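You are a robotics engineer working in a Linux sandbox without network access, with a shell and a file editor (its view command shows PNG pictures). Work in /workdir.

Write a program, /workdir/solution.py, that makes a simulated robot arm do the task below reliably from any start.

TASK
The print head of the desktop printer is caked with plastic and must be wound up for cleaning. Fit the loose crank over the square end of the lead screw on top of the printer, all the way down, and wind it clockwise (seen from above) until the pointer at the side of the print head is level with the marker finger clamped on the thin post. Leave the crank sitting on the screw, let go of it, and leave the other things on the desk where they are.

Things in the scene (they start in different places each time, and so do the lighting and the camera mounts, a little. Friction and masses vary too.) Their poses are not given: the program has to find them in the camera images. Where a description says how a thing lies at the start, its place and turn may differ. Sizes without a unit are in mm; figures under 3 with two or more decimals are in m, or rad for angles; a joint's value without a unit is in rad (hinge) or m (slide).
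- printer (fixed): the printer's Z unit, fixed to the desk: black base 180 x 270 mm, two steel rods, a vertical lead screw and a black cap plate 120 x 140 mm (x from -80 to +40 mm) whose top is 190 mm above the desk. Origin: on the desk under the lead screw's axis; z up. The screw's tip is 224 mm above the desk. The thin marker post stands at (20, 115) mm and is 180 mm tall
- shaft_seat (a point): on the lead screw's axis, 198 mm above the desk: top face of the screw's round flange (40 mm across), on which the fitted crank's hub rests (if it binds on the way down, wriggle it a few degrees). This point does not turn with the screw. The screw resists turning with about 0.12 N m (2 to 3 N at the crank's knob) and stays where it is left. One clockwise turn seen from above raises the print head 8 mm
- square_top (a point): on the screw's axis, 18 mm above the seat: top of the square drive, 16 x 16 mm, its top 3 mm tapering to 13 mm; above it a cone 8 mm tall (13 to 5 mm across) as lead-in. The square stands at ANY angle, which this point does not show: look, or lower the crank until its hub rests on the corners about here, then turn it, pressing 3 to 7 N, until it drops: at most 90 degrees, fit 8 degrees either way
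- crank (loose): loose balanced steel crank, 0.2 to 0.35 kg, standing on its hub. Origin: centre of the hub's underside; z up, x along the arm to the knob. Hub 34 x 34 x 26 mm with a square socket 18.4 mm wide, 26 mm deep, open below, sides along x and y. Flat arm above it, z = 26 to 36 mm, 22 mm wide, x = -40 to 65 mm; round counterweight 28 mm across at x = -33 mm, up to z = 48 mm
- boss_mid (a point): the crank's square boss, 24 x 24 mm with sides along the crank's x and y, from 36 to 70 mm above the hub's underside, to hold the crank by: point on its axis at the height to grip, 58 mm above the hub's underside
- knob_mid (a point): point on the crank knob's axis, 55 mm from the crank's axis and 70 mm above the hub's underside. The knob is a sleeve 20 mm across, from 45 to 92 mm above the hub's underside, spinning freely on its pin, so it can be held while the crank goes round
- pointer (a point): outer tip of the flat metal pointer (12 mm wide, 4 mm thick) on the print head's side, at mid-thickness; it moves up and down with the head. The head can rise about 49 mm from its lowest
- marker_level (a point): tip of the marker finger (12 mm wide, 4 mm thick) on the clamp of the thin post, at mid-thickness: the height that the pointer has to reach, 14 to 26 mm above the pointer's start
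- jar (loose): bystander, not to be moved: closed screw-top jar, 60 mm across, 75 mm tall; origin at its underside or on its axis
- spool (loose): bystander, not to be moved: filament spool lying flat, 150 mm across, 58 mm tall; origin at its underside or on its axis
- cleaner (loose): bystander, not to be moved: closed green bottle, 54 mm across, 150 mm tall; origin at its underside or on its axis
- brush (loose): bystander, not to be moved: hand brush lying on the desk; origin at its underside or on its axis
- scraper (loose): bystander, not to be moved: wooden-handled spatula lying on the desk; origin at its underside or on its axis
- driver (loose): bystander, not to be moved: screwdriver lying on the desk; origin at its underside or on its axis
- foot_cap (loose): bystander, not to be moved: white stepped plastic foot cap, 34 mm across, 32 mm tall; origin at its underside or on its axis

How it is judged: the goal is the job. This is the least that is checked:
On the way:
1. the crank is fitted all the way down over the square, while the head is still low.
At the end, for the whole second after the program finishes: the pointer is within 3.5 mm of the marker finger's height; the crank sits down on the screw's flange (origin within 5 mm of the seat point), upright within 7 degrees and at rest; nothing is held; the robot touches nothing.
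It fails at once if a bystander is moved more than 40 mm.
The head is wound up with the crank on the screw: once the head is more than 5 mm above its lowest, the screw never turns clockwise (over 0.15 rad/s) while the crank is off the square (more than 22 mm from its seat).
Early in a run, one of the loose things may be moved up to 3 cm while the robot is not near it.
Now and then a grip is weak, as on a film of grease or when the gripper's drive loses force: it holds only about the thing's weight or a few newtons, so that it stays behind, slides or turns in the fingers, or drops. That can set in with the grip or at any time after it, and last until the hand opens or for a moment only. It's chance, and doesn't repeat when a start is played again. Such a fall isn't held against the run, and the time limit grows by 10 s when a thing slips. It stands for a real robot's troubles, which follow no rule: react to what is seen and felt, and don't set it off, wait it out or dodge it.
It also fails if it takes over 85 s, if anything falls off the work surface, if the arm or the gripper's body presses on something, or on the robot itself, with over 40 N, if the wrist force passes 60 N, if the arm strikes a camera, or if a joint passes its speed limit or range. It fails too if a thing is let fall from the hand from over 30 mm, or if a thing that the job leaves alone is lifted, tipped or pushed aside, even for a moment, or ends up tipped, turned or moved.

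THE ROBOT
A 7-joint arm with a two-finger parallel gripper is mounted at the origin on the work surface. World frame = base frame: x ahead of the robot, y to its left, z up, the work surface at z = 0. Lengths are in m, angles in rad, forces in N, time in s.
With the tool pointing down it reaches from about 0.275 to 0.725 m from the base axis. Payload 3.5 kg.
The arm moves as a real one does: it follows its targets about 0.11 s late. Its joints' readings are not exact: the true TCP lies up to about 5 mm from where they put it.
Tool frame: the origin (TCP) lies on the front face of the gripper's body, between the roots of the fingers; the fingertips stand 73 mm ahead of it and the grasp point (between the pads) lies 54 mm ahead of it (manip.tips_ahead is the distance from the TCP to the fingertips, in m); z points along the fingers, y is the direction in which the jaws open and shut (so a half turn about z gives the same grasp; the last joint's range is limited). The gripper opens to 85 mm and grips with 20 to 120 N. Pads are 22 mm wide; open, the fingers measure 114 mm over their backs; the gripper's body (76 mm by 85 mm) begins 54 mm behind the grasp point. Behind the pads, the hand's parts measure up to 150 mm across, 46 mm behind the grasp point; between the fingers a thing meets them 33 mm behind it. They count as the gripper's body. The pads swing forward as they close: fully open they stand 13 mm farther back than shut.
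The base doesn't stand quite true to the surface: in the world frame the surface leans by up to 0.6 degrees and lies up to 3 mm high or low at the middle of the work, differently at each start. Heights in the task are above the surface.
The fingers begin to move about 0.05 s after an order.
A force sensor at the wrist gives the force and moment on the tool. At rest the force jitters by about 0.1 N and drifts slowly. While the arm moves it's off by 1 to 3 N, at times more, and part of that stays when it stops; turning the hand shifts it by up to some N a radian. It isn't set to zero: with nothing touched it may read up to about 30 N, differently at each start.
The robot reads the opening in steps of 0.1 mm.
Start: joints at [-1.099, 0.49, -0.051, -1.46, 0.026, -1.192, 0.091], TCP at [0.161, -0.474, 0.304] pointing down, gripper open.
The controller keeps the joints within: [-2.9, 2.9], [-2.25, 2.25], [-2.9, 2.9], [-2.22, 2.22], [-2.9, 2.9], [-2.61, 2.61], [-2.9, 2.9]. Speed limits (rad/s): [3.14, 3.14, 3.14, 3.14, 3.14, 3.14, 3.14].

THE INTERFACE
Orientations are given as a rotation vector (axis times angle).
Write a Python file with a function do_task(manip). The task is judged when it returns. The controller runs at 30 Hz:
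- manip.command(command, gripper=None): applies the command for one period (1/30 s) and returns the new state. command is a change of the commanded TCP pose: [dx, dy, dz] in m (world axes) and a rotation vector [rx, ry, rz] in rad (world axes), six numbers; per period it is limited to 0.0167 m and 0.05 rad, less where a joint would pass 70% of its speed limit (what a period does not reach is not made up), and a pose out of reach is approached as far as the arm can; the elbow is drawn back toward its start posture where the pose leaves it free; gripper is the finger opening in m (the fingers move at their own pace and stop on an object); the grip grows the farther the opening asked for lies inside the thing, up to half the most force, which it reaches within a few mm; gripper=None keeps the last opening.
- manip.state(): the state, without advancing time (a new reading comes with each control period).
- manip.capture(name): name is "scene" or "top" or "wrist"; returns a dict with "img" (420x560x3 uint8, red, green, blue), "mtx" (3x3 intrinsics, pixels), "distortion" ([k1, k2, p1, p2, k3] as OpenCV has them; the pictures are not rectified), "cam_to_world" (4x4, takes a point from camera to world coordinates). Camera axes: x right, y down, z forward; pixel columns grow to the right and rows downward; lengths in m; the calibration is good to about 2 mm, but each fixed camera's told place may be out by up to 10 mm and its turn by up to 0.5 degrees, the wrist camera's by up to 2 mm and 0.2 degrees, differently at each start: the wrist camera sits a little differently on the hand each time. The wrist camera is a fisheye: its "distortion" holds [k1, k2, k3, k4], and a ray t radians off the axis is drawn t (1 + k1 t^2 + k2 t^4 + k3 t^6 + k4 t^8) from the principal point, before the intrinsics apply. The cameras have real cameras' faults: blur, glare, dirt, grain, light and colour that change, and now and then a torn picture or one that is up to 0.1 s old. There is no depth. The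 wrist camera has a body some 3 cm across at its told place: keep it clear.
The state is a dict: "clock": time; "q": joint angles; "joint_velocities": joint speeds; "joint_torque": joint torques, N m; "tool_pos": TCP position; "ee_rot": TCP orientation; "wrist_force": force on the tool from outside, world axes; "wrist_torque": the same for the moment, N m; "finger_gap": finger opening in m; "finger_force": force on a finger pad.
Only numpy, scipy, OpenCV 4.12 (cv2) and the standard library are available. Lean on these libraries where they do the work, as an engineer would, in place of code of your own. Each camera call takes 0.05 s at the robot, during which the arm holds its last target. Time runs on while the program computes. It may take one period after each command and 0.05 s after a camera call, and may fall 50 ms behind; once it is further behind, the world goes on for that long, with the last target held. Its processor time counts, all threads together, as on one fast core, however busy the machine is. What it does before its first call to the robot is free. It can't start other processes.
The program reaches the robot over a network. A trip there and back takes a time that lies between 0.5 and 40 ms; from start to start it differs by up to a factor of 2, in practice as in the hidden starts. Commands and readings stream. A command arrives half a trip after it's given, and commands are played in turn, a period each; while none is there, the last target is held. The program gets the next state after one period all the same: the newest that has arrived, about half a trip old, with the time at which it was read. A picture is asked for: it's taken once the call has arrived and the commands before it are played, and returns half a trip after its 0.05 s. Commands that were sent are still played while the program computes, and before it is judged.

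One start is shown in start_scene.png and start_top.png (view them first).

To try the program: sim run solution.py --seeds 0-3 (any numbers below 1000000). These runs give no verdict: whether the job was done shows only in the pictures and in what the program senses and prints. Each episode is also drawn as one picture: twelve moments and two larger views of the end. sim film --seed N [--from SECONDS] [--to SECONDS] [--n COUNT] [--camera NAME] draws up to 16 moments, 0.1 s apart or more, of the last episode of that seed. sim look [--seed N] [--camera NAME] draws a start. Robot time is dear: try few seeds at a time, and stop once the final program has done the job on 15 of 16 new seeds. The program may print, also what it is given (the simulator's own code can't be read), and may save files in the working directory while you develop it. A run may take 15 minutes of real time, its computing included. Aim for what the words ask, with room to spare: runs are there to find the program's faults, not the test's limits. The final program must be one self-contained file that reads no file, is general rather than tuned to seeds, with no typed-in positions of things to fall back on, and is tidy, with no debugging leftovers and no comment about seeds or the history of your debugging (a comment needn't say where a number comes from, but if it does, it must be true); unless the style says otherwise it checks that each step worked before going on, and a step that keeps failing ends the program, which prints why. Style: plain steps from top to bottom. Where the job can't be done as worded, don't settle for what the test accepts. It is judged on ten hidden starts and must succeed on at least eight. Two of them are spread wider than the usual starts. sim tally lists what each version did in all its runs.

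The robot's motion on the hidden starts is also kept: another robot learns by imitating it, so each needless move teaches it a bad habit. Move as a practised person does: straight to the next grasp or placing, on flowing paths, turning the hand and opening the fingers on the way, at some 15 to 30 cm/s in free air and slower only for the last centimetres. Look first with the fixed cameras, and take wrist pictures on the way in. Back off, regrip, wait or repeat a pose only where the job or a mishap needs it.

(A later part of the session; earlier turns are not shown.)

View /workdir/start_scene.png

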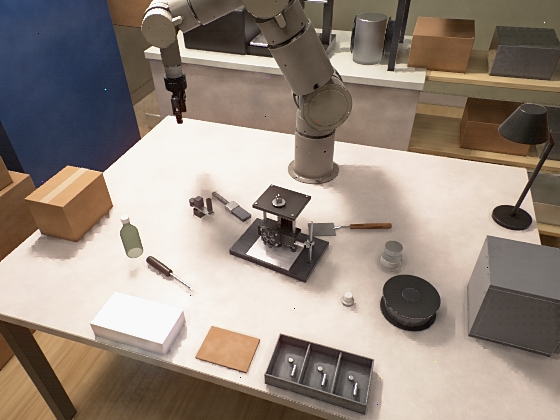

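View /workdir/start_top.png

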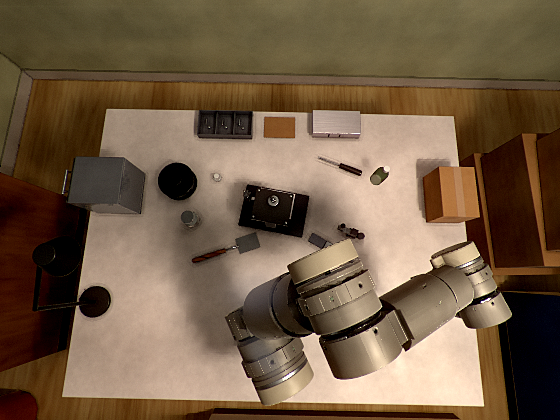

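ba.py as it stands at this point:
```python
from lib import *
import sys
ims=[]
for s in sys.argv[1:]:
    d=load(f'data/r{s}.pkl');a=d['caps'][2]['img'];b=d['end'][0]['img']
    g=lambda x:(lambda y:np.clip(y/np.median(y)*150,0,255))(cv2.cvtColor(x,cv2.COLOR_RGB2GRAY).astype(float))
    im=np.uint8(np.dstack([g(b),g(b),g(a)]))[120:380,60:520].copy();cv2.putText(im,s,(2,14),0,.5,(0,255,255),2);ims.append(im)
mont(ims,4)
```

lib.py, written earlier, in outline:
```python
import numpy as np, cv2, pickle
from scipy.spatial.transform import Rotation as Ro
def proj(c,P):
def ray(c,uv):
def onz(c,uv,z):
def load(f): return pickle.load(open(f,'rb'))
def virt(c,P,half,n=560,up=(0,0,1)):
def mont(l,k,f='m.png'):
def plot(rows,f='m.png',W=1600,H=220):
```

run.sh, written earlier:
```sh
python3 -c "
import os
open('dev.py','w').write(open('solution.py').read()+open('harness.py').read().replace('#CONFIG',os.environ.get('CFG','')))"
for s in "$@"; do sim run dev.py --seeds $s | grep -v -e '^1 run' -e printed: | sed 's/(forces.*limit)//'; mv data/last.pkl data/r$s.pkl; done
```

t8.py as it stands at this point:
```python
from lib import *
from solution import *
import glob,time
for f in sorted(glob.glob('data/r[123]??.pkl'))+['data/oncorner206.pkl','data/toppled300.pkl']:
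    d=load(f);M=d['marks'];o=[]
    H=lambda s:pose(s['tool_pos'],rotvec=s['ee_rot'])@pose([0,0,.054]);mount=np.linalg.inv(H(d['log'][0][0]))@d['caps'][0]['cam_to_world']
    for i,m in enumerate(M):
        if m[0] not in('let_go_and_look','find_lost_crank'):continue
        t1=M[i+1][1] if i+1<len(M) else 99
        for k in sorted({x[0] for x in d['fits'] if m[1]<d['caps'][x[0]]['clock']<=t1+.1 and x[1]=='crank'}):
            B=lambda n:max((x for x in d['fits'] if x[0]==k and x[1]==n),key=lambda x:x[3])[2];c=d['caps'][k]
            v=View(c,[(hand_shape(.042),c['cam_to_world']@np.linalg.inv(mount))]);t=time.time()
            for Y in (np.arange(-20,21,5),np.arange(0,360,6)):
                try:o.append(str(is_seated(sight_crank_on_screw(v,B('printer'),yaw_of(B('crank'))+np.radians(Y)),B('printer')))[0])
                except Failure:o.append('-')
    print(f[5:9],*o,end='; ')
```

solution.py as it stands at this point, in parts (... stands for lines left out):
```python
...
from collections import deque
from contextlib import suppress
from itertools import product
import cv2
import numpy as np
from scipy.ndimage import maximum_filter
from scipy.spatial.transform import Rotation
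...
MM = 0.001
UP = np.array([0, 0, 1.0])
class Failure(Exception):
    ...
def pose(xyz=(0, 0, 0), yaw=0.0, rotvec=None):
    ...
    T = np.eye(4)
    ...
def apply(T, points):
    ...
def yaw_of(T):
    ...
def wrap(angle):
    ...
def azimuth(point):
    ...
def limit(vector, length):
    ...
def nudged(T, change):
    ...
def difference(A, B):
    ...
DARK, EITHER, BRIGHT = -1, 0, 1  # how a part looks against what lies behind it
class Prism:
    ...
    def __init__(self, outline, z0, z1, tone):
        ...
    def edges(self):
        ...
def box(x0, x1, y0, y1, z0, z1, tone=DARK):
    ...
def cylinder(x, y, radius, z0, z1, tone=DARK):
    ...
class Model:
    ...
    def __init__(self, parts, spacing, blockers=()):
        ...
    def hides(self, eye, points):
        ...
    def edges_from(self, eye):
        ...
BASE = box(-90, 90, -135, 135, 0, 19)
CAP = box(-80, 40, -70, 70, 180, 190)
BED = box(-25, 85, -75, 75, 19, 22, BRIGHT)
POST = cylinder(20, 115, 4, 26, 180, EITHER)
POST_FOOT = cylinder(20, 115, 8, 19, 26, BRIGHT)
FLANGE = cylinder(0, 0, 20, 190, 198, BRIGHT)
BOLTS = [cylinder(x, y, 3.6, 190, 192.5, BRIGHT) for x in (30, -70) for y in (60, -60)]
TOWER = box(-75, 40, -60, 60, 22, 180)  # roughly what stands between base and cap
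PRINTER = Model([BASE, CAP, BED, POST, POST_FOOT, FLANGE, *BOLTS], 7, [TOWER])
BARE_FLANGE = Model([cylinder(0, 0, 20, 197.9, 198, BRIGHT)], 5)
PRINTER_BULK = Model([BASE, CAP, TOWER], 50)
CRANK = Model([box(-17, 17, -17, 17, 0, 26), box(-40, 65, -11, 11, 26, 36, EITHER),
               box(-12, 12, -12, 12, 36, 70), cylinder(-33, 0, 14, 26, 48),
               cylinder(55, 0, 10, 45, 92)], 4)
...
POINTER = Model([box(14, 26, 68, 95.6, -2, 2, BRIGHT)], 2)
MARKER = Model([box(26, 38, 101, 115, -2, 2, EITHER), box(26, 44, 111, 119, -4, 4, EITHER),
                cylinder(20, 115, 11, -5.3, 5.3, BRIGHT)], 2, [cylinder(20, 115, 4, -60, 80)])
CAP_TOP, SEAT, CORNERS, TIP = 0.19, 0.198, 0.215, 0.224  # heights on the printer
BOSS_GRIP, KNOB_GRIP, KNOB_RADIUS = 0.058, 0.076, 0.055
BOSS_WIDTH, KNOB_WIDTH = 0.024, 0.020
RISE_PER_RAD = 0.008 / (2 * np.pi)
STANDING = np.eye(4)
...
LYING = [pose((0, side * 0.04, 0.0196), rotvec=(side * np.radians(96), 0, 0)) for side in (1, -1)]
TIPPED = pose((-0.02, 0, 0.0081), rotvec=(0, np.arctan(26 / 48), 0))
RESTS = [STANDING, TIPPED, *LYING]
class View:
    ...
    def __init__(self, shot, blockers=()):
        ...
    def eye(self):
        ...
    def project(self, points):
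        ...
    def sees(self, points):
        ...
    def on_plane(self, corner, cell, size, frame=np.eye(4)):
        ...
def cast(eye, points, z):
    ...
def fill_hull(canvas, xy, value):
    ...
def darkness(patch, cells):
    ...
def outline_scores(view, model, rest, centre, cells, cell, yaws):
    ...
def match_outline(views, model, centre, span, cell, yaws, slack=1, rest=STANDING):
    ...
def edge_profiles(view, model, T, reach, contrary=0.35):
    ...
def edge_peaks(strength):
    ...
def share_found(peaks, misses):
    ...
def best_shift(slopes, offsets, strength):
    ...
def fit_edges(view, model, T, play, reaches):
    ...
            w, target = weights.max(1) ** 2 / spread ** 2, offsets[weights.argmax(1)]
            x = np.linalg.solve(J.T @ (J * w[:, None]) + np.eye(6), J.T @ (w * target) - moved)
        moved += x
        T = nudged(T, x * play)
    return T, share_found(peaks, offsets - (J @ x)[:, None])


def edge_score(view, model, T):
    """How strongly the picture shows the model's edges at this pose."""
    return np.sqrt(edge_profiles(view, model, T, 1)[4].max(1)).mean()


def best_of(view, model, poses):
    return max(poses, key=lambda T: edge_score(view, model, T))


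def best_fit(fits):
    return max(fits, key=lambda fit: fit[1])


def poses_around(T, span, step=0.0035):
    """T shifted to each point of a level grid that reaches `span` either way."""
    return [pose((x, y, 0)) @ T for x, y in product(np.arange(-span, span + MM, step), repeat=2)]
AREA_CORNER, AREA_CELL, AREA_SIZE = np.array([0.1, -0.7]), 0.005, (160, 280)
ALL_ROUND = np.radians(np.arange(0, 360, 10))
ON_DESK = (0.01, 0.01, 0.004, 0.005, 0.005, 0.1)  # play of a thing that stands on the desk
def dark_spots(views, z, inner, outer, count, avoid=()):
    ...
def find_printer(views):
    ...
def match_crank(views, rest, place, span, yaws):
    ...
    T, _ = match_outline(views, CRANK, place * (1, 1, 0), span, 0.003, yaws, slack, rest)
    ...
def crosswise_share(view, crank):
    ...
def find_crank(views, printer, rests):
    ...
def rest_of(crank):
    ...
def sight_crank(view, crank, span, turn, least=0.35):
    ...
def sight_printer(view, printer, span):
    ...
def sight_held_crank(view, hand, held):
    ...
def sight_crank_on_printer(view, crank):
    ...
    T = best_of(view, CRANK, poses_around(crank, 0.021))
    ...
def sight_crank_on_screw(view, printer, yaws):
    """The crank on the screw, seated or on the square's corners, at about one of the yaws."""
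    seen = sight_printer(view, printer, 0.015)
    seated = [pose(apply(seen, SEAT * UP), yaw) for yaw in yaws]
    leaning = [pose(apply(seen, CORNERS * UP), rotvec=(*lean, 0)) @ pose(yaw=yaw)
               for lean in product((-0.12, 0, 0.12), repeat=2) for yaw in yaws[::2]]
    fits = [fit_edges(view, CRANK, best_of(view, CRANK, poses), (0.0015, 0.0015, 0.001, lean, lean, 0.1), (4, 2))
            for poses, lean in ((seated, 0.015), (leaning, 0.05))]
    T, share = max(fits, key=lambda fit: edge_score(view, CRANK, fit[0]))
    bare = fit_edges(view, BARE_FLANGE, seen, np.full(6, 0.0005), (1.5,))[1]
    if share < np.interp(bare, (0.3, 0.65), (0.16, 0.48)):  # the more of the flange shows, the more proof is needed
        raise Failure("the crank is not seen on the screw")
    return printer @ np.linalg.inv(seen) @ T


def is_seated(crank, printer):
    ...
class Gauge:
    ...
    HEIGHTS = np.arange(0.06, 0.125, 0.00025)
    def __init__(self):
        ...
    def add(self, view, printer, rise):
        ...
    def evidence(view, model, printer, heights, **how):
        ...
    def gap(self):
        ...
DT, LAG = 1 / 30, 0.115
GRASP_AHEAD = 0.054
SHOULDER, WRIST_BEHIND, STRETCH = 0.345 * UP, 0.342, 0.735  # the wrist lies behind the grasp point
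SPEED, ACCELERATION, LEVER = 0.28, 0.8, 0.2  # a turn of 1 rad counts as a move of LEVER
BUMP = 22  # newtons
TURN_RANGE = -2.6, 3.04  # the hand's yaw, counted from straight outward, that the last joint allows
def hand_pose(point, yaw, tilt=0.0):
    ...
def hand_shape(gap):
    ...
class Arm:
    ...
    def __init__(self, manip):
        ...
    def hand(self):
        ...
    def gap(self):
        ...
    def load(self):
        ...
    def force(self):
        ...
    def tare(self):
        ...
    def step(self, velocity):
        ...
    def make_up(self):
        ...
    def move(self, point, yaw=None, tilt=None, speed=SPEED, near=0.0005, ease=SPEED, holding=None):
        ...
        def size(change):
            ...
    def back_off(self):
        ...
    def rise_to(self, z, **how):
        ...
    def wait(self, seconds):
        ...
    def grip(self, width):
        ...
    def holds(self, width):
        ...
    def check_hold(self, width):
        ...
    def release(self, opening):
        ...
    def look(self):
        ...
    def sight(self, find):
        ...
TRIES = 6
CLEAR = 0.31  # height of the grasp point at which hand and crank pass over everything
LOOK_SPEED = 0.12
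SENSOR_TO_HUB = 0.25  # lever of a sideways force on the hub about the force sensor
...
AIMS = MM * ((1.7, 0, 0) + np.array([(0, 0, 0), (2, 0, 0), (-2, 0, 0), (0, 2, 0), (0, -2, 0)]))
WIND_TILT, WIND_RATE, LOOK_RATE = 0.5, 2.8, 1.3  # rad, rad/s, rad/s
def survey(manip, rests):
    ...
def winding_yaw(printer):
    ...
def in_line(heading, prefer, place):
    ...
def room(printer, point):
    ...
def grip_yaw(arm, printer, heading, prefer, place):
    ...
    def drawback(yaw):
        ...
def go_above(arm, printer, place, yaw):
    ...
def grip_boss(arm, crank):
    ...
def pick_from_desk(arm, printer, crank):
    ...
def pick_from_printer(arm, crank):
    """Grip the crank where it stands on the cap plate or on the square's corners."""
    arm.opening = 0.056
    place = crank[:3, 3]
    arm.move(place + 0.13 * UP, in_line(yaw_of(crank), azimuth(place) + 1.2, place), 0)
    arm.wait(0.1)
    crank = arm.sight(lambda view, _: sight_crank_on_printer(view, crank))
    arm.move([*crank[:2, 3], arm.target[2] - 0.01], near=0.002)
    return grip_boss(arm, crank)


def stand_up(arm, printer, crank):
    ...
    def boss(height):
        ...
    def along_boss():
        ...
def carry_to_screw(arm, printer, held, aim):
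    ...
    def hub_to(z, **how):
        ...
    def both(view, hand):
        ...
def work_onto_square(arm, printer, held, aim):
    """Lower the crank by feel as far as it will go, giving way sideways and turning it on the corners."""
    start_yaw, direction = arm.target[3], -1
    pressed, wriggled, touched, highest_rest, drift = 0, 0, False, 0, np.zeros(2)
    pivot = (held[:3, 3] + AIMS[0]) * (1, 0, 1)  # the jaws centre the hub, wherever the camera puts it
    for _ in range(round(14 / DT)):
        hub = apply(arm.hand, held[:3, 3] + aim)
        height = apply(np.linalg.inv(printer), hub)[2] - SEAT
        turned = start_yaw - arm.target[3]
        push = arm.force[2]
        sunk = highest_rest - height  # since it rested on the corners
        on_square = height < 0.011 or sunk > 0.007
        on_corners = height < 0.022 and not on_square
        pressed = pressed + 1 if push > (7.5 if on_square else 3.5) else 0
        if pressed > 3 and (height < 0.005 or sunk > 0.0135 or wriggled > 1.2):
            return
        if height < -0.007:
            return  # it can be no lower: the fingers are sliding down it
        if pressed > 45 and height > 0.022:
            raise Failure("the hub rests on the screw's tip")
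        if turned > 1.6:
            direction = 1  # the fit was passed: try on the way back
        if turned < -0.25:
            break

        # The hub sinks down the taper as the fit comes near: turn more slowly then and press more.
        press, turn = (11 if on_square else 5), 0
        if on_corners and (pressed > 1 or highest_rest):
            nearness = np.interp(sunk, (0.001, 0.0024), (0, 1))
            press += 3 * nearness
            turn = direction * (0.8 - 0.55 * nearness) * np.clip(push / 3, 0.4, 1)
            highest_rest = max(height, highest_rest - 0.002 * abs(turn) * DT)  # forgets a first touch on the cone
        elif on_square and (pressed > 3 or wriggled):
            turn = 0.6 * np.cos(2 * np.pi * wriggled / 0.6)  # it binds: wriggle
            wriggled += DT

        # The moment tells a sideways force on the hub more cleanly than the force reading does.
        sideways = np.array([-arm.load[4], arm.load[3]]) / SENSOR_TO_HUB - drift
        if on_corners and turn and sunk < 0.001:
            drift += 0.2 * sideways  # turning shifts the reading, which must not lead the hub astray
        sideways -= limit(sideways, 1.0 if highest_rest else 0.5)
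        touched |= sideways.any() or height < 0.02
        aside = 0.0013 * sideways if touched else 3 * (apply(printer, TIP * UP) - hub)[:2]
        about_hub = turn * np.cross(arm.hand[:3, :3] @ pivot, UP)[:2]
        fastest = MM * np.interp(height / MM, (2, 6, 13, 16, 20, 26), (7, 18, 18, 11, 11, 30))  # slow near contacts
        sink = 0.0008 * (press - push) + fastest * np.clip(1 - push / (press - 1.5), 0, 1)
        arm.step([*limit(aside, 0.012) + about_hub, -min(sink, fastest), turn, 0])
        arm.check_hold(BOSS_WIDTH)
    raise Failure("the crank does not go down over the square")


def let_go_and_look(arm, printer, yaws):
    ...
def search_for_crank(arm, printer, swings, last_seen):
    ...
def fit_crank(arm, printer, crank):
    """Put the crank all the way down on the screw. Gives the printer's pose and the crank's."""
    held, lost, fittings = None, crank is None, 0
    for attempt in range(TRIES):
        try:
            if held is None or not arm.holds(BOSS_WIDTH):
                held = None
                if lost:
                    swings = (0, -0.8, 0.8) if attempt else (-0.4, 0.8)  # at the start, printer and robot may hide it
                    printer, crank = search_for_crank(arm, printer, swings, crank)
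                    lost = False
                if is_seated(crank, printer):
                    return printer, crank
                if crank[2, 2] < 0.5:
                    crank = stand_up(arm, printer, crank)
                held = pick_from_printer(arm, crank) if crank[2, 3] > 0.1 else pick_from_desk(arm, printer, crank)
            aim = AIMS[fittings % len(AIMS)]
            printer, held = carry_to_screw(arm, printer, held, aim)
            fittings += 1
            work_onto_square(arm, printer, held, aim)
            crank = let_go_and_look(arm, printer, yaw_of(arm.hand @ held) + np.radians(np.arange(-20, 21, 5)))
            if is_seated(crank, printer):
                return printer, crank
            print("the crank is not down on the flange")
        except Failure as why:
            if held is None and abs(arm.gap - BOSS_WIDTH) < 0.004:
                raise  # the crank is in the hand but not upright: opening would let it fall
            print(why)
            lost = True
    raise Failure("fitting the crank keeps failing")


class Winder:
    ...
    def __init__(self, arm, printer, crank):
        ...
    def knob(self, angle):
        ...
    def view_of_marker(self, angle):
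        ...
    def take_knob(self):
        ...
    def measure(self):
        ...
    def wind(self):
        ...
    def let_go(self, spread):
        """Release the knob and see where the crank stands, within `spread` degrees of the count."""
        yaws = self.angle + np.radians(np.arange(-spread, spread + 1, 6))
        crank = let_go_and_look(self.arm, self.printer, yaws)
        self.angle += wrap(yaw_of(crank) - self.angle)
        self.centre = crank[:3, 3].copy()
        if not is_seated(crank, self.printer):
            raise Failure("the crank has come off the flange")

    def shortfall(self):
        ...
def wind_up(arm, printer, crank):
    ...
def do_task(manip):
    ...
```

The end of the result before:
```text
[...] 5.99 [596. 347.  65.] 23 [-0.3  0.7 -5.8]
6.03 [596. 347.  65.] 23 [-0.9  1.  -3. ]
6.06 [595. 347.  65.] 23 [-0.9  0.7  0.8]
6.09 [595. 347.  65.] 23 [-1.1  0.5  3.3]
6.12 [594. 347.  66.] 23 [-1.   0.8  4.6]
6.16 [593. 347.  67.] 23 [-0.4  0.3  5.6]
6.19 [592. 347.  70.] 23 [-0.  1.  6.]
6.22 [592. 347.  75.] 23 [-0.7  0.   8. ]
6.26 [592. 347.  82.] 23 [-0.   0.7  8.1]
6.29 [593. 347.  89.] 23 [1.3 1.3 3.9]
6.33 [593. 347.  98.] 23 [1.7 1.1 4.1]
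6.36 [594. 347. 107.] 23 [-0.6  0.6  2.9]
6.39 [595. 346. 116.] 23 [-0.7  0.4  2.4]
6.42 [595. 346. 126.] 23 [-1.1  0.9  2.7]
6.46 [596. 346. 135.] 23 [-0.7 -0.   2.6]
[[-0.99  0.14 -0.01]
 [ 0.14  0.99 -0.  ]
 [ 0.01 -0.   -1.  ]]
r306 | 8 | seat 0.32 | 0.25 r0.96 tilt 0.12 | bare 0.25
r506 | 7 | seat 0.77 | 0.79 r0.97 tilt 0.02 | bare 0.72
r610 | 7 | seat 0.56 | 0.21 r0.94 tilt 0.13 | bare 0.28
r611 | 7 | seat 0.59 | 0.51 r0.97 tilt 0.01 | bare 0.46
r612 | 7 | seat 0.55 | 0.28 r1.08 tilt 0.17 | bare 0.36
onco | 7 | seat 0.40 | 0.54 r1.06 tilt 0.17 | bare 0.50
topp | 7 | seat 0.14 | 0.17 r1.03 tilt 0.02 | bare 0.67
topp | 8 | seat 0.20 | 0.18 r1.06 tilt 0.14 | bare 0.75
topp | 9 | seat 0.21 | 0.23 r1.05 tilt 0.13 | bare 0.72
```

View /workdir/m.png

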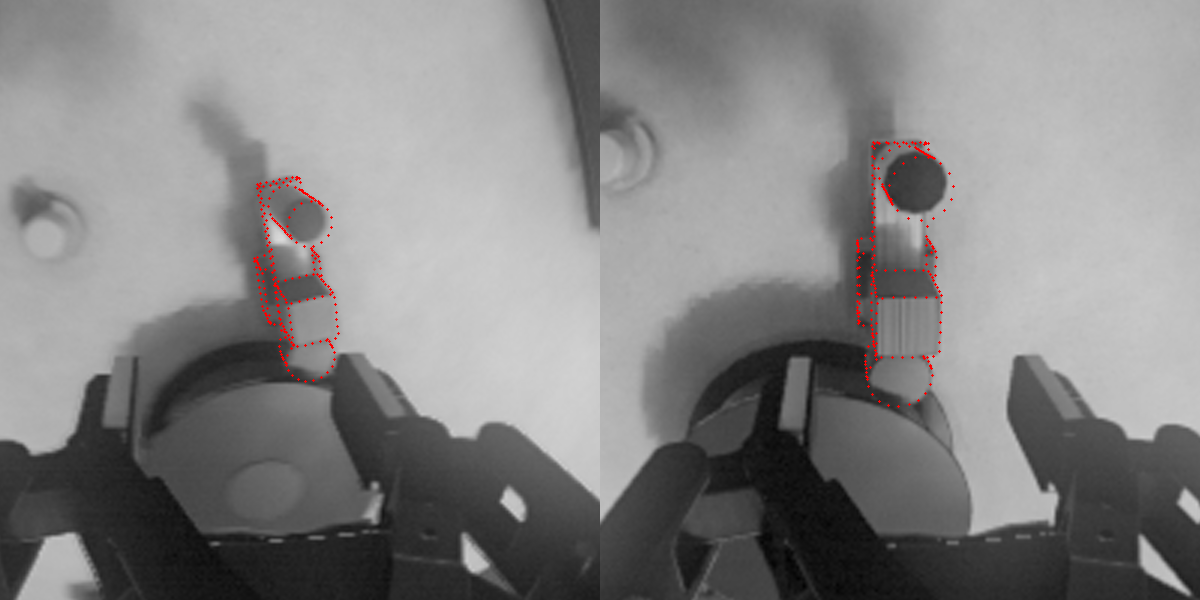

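```bash
cd /workdir && md5sum solution.py && cp solution.py solution_prev.py && python3 - <<'E'
s=open('solution.py').read()
def sub(a,b):
    global s
    assert s.count(a)==1,a
    s=s.replace(a,b)
def between(a,b,new):
    global s
    i=s.index(a);j=s.index(b,i);s=s[:i]+new+s[j:]
sub('"""The crank on the screw, seated or on the square\'s corners, at about one of the yaws."""','"""The crank, seated on the screw at about one of the yaws."""')
between("    fits = [fit_edges(view, CRANK, best_of(view, CRANK, poses)","    bare = ","""    (T, share), (_, share_if_leaning) = (
        fit_edges(view, CRANK, best_of(view, CRANK, poses), (0.0015, 0.0015, 0.001, lean, lean, 0.1), (4, 2))
        for poses, lean in ((seated, 0.015), (leaning, 0.05)))
    if share_if_leaning > share + 0.08:
        raise Failure("the crank is not down on the flange")
""")
between('''def edge_score(''','''def best_fit''','''def best_of(view, model, poses):
    """The pose at which the picture shows the model's edges most strongly."""
    return max(poses, key=lambda T: np.sqrt(edge_profiles(view, model, T, 1)[4].max(1)).mean())


''')
sub('''            crank = let_go_and_look(arm, printer, yaw_of(arm.hand @ held) + np.radians(np.arange(-20, 21, 5)))
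            if is_seated(crank, printer):
                return printer, crank
            print("the crank is not down on the flange")
''','''            return printer, let_go_and_look(arm, printer, yaw_of(arm.hand @ held) + np.radians(np.arange(-20, 21, 5)))
''')
sub('''        if not is_seated(crank, self.printer):
            raise Failure("the crank has come off the flange")
''','')
sub("where it stands on the cap plate or on the square's corners.","where it stands on the cap plate.")
sub("    for _ in range(round(14 / DT)):\n","    for time in np.arange(0, 14, DT):\n")
sub("if pressed > 45 and height > 0.022:","if time > 3 and height > 0.022:")
open('solution.py','w').write(s)
E
awk 'length>120' solution.py; python3 -m pyflakes solution.py; sed -i "s/r\[123\]??.pkl/r[1-6]??.pkl/; s/'find_lost_crank'):continue/'find_lost_crank'):continue/" t8.py; python3 t8.py 2>&1 | tail -c 1500; echo; bash run.sh 612 | grep -v -e drawn -e 'printer \[' -e shares
```

```text
b023574b2ecae7d15ff82eefe776da29  solution.py
r100 T T T T; r101 T T T T; r102 T T T T; r103 T T T T; r104 T T T T; r105 T T T T; r106 T T T T; r107 T T T T; r108 T T T T; r109 T T; r110 T T T T; r111 T T T T; r113 T T T T; r114 T T T T; r115 T T T T; r302 T T T T; r305 T T T T; r306 T T T T T T; r400 T T; r401 T T; r403 T T; r405 T T T T; r406 T T T T; r407 T T; r430 T T; r435 T T; r437 T T; r446 T T; r450 T T; r451 T T; r465 T T; r468 T T; r473 T T T T; r506 T T; r608 T T T T; r609 T T T T; r610 T T T T; r611 T T T T; r612 T T; r613 T T T T; r614 T T T T; r615 T T T T; onco - -; topp - - - - - - - - - -; 
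seed 612: ran (31.69 s, 0.53 s of it while the program computed)
  peaks : {'wrist_N': 13.81, 'joint_speed': 0.54}
    the crank slipped out of the fingers
    done: the head is wound up by 19.3 mm
    survey@0.0 fit_crank@0.0 pick_from@0.0 carry_to_@4.8 search_fo@5.3 pick_from@6.2 carry_to_@8.0 work_onto@11.1 let_go_an@15.1 wind_up@15.7 let_go_an@25.1 end@25.7
    CLOSE-UP pointer 99.0 marker 98.5 error +0.5
```

```bash
cd /workdir && md5sum solution.py && sim run solution.py --seeds 700-707 | tee last_direct.txt | grep -v -e printed: | sed 's/(forces.*limit)//'; bash run.sh 708 709 710 711 712 713 714 715 | grep -v -e drawn -e 'printer \[' -e shares; python3 ba.py 708 709 710 711 712 713 714 715
python3 - <<'E'
from lib import *
import re
ims=[]
for s,f in re.findall(r'seed (\d+) drawn, picture: (\S+)',open('last_direct.txt').read()):
    im=cv2.imread(f);g=lambda x:(lambda y:np.clip(y/np.median(y)*150,0,255))(cv2.cvtColor(x,cv2.COLOR_BGR2GRAY).astype(float))
    a,b=g(im[:225,:300]),g(im[450:675,900:1200])
    top=cv2.resize(np.uint8(np.dstack([b,b,a]))[65:205,30:280],(460,260),interpolation=cv2.INTER_CUBIC);cv2.putText(top,str(s),(2,14),0,.5,(0,255,255),2)
    ims.append(np.vstack([top,cv2.resize(im[760:960,180:420],(460,383),interpolation=cv2.INTER_CUBIC)]))
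mont(ims,4,'m3.png')
E
```

View /workdir/m.png

View /workdir/m3.png

```text
d81c7903720ec5b9bc49819420324821  solution.py
seed 700: ran (22.51 s, 0.27 s of it while the program computed)
  peaks : {'wrist_N': 16.14, 'joint_speed': 0.34}
    done: the head is wound up by 18.3 mm
seed 701: ran (26.5 s, 0.28 s of it while the program computed)
  peaks : {'wrist_N': 11.5, 'joint_speed': 0.36}
    the crank slipped out of the fingers
    done: the head is wound up by 14.5 mm
seed 702: ran (23.45 s, 0.2 s of it while the program computed)
  peaks : {'wrist_N': 20.78, 'joint_speed': 0.56}
    done: the head is wound up by 19.3 mm
seed 703: ran (24.41 s, 0.17 s of it while the program computed)
  peaks : {'wrist_N': 13.09, 'joint_speed': 0.36}
    done: the head is wound up by 21.5 mm
seed 704: ran (31.12 s, 0.26 s of it while the program computed)
  peaks : {'wrist_N': 12.48, 'joint_speed': 0.4}
    the crank does not go down over the square
    done: the head is wound up by 16.8 mm
seed 705: ran (19.42 s, 0.23 s of it while the program computed)
  peaks : {'wrist_N': 12.14, 'joint_speed': 0.54}
    done: the head is wound up by 14.8 mm
seed 706: ran (23.02 s, 0.33 s of it while the program computed)
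  peaks : {'wrist_N': 12.95, 'joint_speed': 0.46}
    done: the head is wound up by 25.0 mm
seed 707: ran (27.43 s, 0.29 s of it while the program computed)
  peaks : {'wrist_N': 19.7, 'joint_speed': 0.3}
    the crank slipped out of the fingers
    done: the head is wound up by 24.8 mm
seed 700 drawn, picture: /workdir/pics/film_284_700.png
seed 701 drawn, picture: /workdir/pics/film_284_701.png
seed 702 drawn, picture: /workdir/pics/film_284_702.png
seed 703 drawn, picture: /workdir/pics/film_284_703.png
seed 704 drawn, picture: /workdir/pics/film_284_704.png
seed 705 drawn, picture: /workdir/pics/film_284_705.png
seed 706 drawn, picture: /workdir/pics/film_284_706.png
seed 707 drawn, picture: /workdir/pics/film_284_707.png
8 run
seed 708: ran (27.87 s, 0.62 s of it while the program computed)
  peaks : {'wrist_N': 14.2, 'joint_speed': 0.47}
    done: the head is wound up by 23.3 mm
    survey@0.0 fit_crank@0.0 pick_from@0.0 carry_to_@4.3 work_onto@7.3 let_go_an@10.5 wind_up@11.1 let_go_an@21.2 end@21.7
    CLOSE-UP pointer 102.5 marker 101.8 error +0.8
seed 709: ran (28.2 s, 0.95 s of it while the program computed)
  peaks : {'wrist_N': 12.31, 'joint_speed': 0.46}
    done: the head is wound up by 17.8 mm
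    survey@0.0 fit_crank@0.0 pick_from@0.0 carry_to_@5.8 work_onto@8.8 let_go_an@12.2 wind_up@12.8 let_go_an@21.5 end@22.1
    CLOSE-UP pointer 97.0 marker 96.0 error +1.0
seed 710: ran (29.37 s, 0.57 s of it while the program computed)
  peaks : {'wrist_N': 15.85, 'joint_speed': 0.44}
    done: the head is wound up by 25.8 mm
    survey@0.0 fit_crank@0.0 pick_from@0.0 carry_to_@5.5 work_onto@8.9 let_go_an@11.5 wind_up@12.1 let_go_an@22.8 end@23.4
    CLOSE-UP pointer 104.3 marker 103.8 error +0.5
seed 711: ran (29.78 s, 0.57 s of it while the program computed)
  peaks : {'wrist_N': 24.44, 'joint_speed': 0.41}
    the crank is not seen on the screw; looking again
    done: the head is wound up by 19.5 mm
    survey@0.0 fit_crank@0.0 pick_from@0.0 carry_to_@5.7 work_onto@9.4 let_go_an@12.7 wind_up@13.7 let_go_an@23.2 end@23.8
    CLOSE-UP pointer 99.5 marker 99.0 error +0.5
seed 712: ran (26.44 s, 0.59 s of it while the program computed)
  peaks : {'wrist_N': 14.02, 'joint_speed': 0.44}
    done: the head is wound up by 15.8 mm
    survey@0.0 fit_crank@0.0 pick_from@0.0 carry_to_@5.4 work_onto@8.2 let_go_an@11.3 wind_up@11.9 let_go_an@19.9 end@20.4
    CLOSE-UP pointer 94.3 marker 96.0 error -1.8
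seed 713: ran (26.77 s, 0.56 s of it while the program computed)
  peaks : {'wrist_N': 17.0, 'joint_speed': 0.56}
    done: the head is wound up by 24.0 mm
    survey@0.0 fit_crank@0.0 pick_from@0.0 carry_to_@3.6 work_onto@6.7 let_go_an@9.4 wind_up@10.1 let_go_an@20.1 end@20.7
    CLOSE-UP pointer 103.5 marker 102.8 error +0.8
seed 714: ran (27.68 s, 0.78 s of it while the program computed)
  peaks : {'wrist_N': 13.08, 'joint_speed': 0.44}
    done: the head is wound up by 20.3 mm
    survey@0.0 fit_crank@0.0 pick_from@0.0 carry_to_@3.3 work_onto@7.0 let_go_an@11.1 wind_up@11.7 let_go_an@21.2 end@21.8
    CLOSE-UP pointer 99.5 marker 100.0 error -0.5
seed 715: ran (27.21 s, 0.7 s of it while the program computed)
  peaks : {'wrist_N': 14.96, 'joint_speed': 0.42}
    done: the head is wound up by 22.8 mm
    survey@0.0 fit_crank@0.0 pick_from@0.0 carry_to_@4.2 work_onto@7.5 let_go_an@10.0 wind_up@10.7 let_go_an@20.6 end@21.2
    CLOSE-UP pointer 100.8 marker 101.5 error -0.8
```

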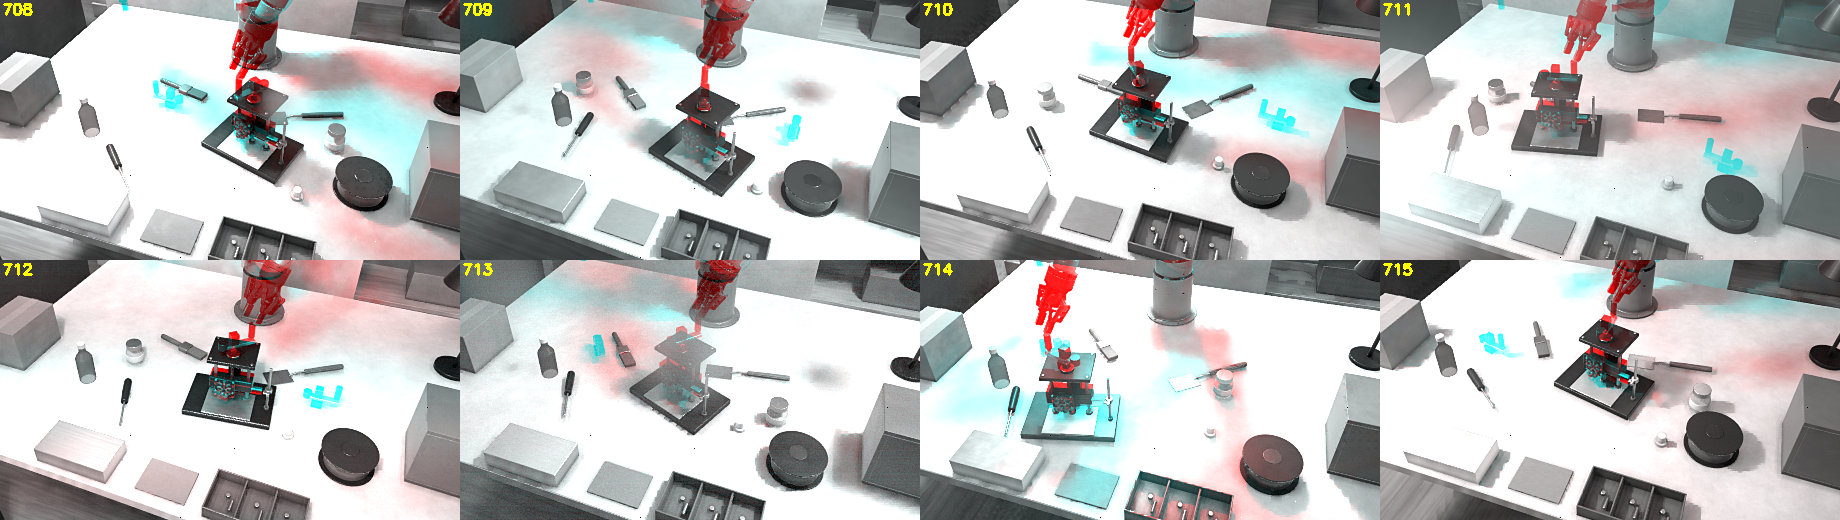

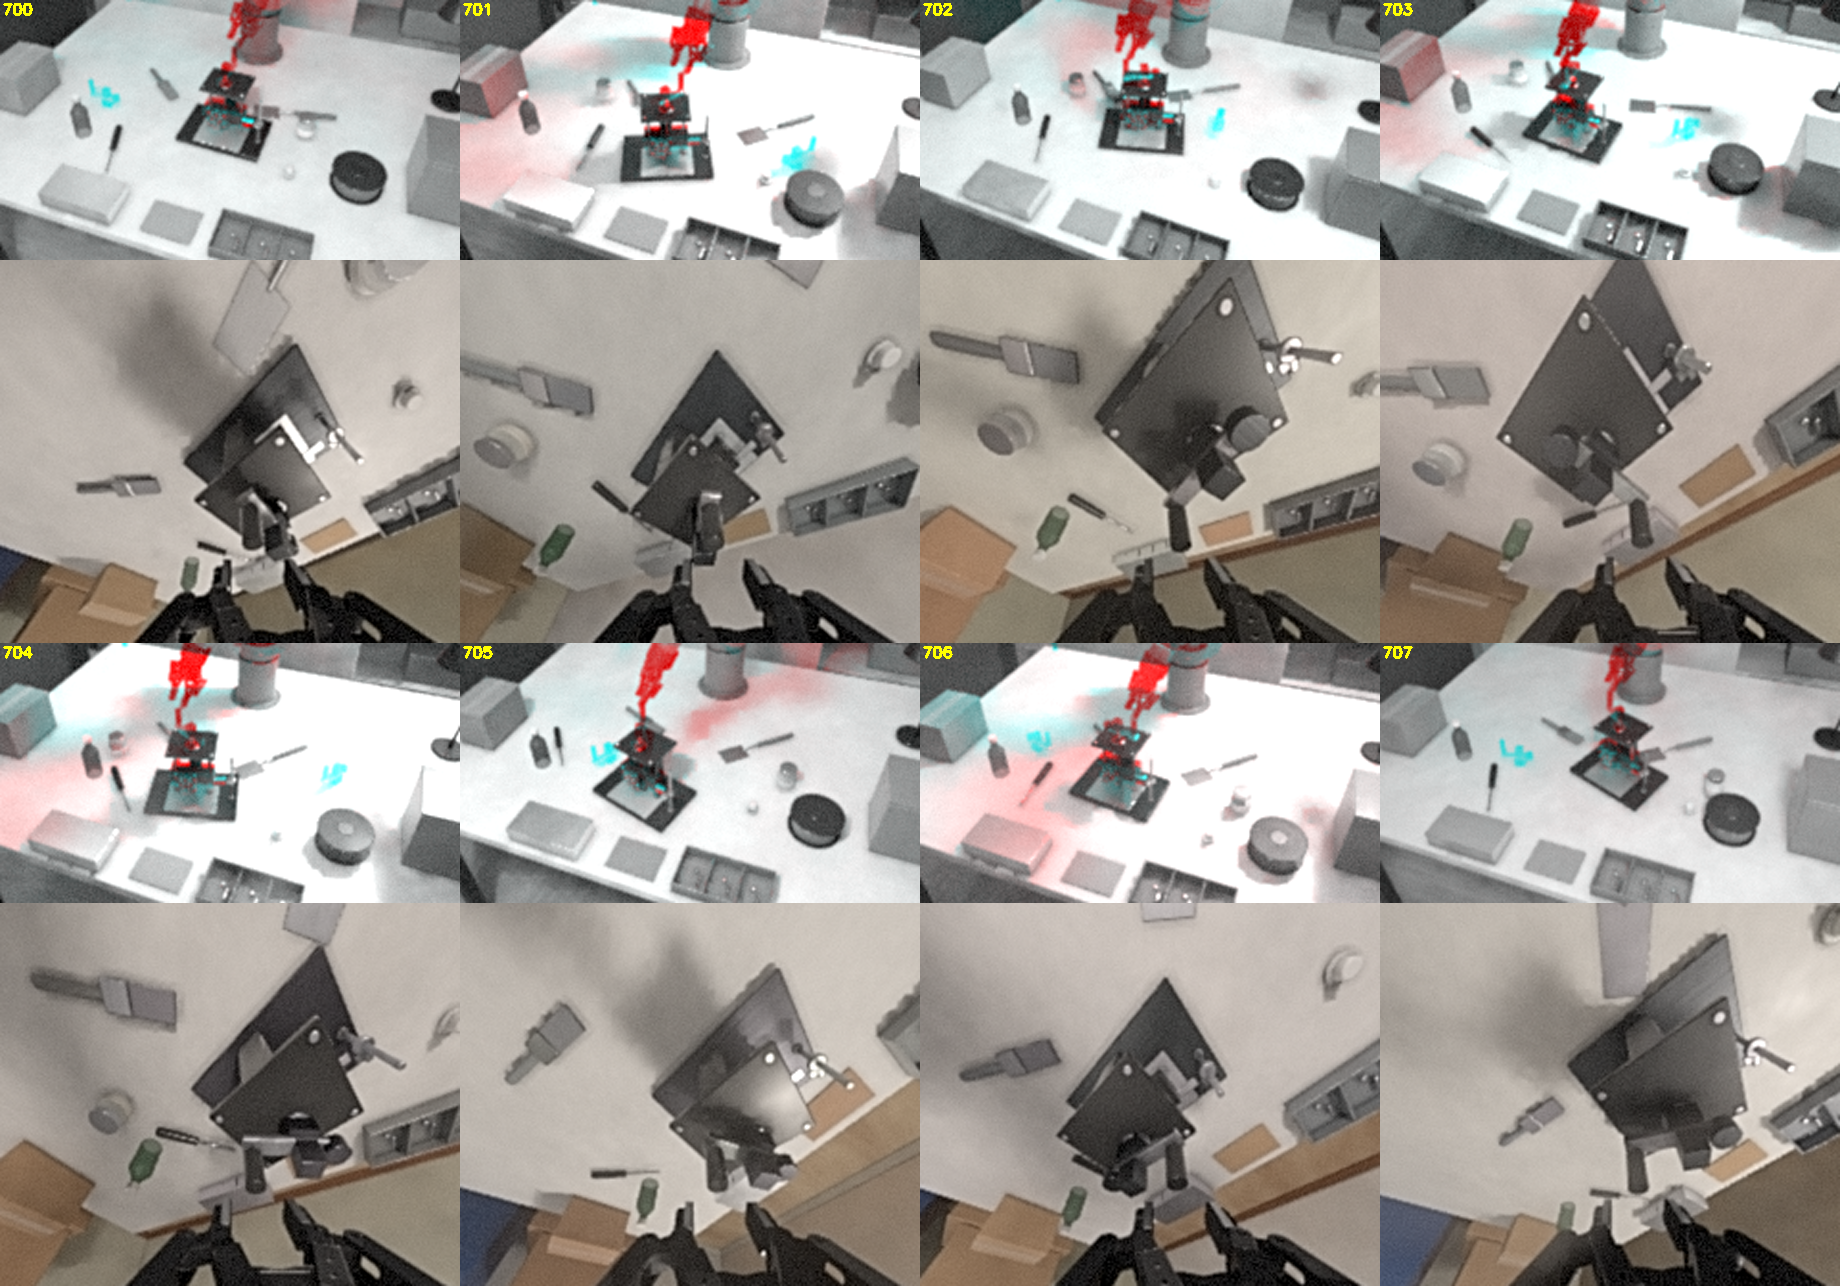

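```bash
cd /workdir && md5sum solution.py; wc -l solution.py; awk 'length>120' solution.py | wc -l; grep -n -i -E 'seed|debug|LOG\b|open\(|pickle|TODO' solution.py; for n in $(grep -oE '^(def|class) \w+' solution.py | cut -d' ' -f2); do [ $(grep -cw $n solution.py) -lt 2 ] && echo "used once: $n"; done; sim tally | grep -i -E 'solution' | tail -12 | cut -c1-260
```

```text
d81c7903720ec5b9bc49819420324821  solution.py
1085 solution.py
0
used once: do_task
version 87, solution.py: 8 runs, on seeds 600-607; peak wrist force 16 N, highest fall 0 mm, largest shift of a thing to be left alone 0 mm
version 90, solution.py as it stands: 8 runs, on seeds 700-707; peak wrist force 21 N, highest fall 0 mm, largest shift of a thing to be left alone 0 mm
```

```bash
cd /workdir && sim tally | cut -c1-330
```

```text
versions 1-78: 247 runs
version 79, trialrun.py: 1 runs, on seeds 109; peak wrist force 13 N, highest fall 0 mm, largest shift of a thing to be left alone 0 mm
version 80, dev.py: 1 runs, on seeds 506; peak wrist force 15 N, highest fall 0 mm, largest shift of a thing to be left alone 0 mm
version 81, dev.py: 1 runs, on seeds 506; peak wrist force 15 N, highest fall 0 mm, largest shift of a thing to be left alone 0 mm
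version 82, dev.py: 1 runs, on seeds 109; peak wrist force 14 N, highest fall 0 mm, largest shift of a thing to be left alone 0 mm
version 83, dev.py: 1 runs, on seeds 109; peak wrist force 9 N, highest fall 0 mm, largest shift of a thing to be left alone 0 mm
version 84, dev.py: 1 runs, on seeds 109; peak wrist force 21 N, highest fall 0 mm, largest shift of a thing to be left alone 0 mm
version 85, trialrun.py: 2 runs, on seeds 109,506; peak wrist force 14 N, highest fall 0 mm, largest shift of a thing to be left alone 0 mm
version 86, trialrun.py: 4 runs, on seeds 109,300,506; peak wrist force 15 N, highest fall 0 mm, largest shift of a thing to be left alone 0 mm
version 87, solution.py: 8 runs, on seeds 600-607; peak wrist force 16 N, highest fall 0 mm, largest shift of a thing to be left alone 0 mm
version 88, dev.py: 8 runs, on seeds 608-615; peak wrist force 19 N, highest fall 1 mm, largest shift of a thing to be left alone 5 mm
version 89, dev.py: 9 runs, on seeds 612,708-715; peak wrist force 24 N, highest fall 0 mm, largest shift of a thing to be left alone 0 mm
version 90, solution.py as it stands: 8 runs, on seeds 700-707; peak wrist force 21 N, highest fall 0 mm, largest shift of a thing to be left alone 0 mm
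```

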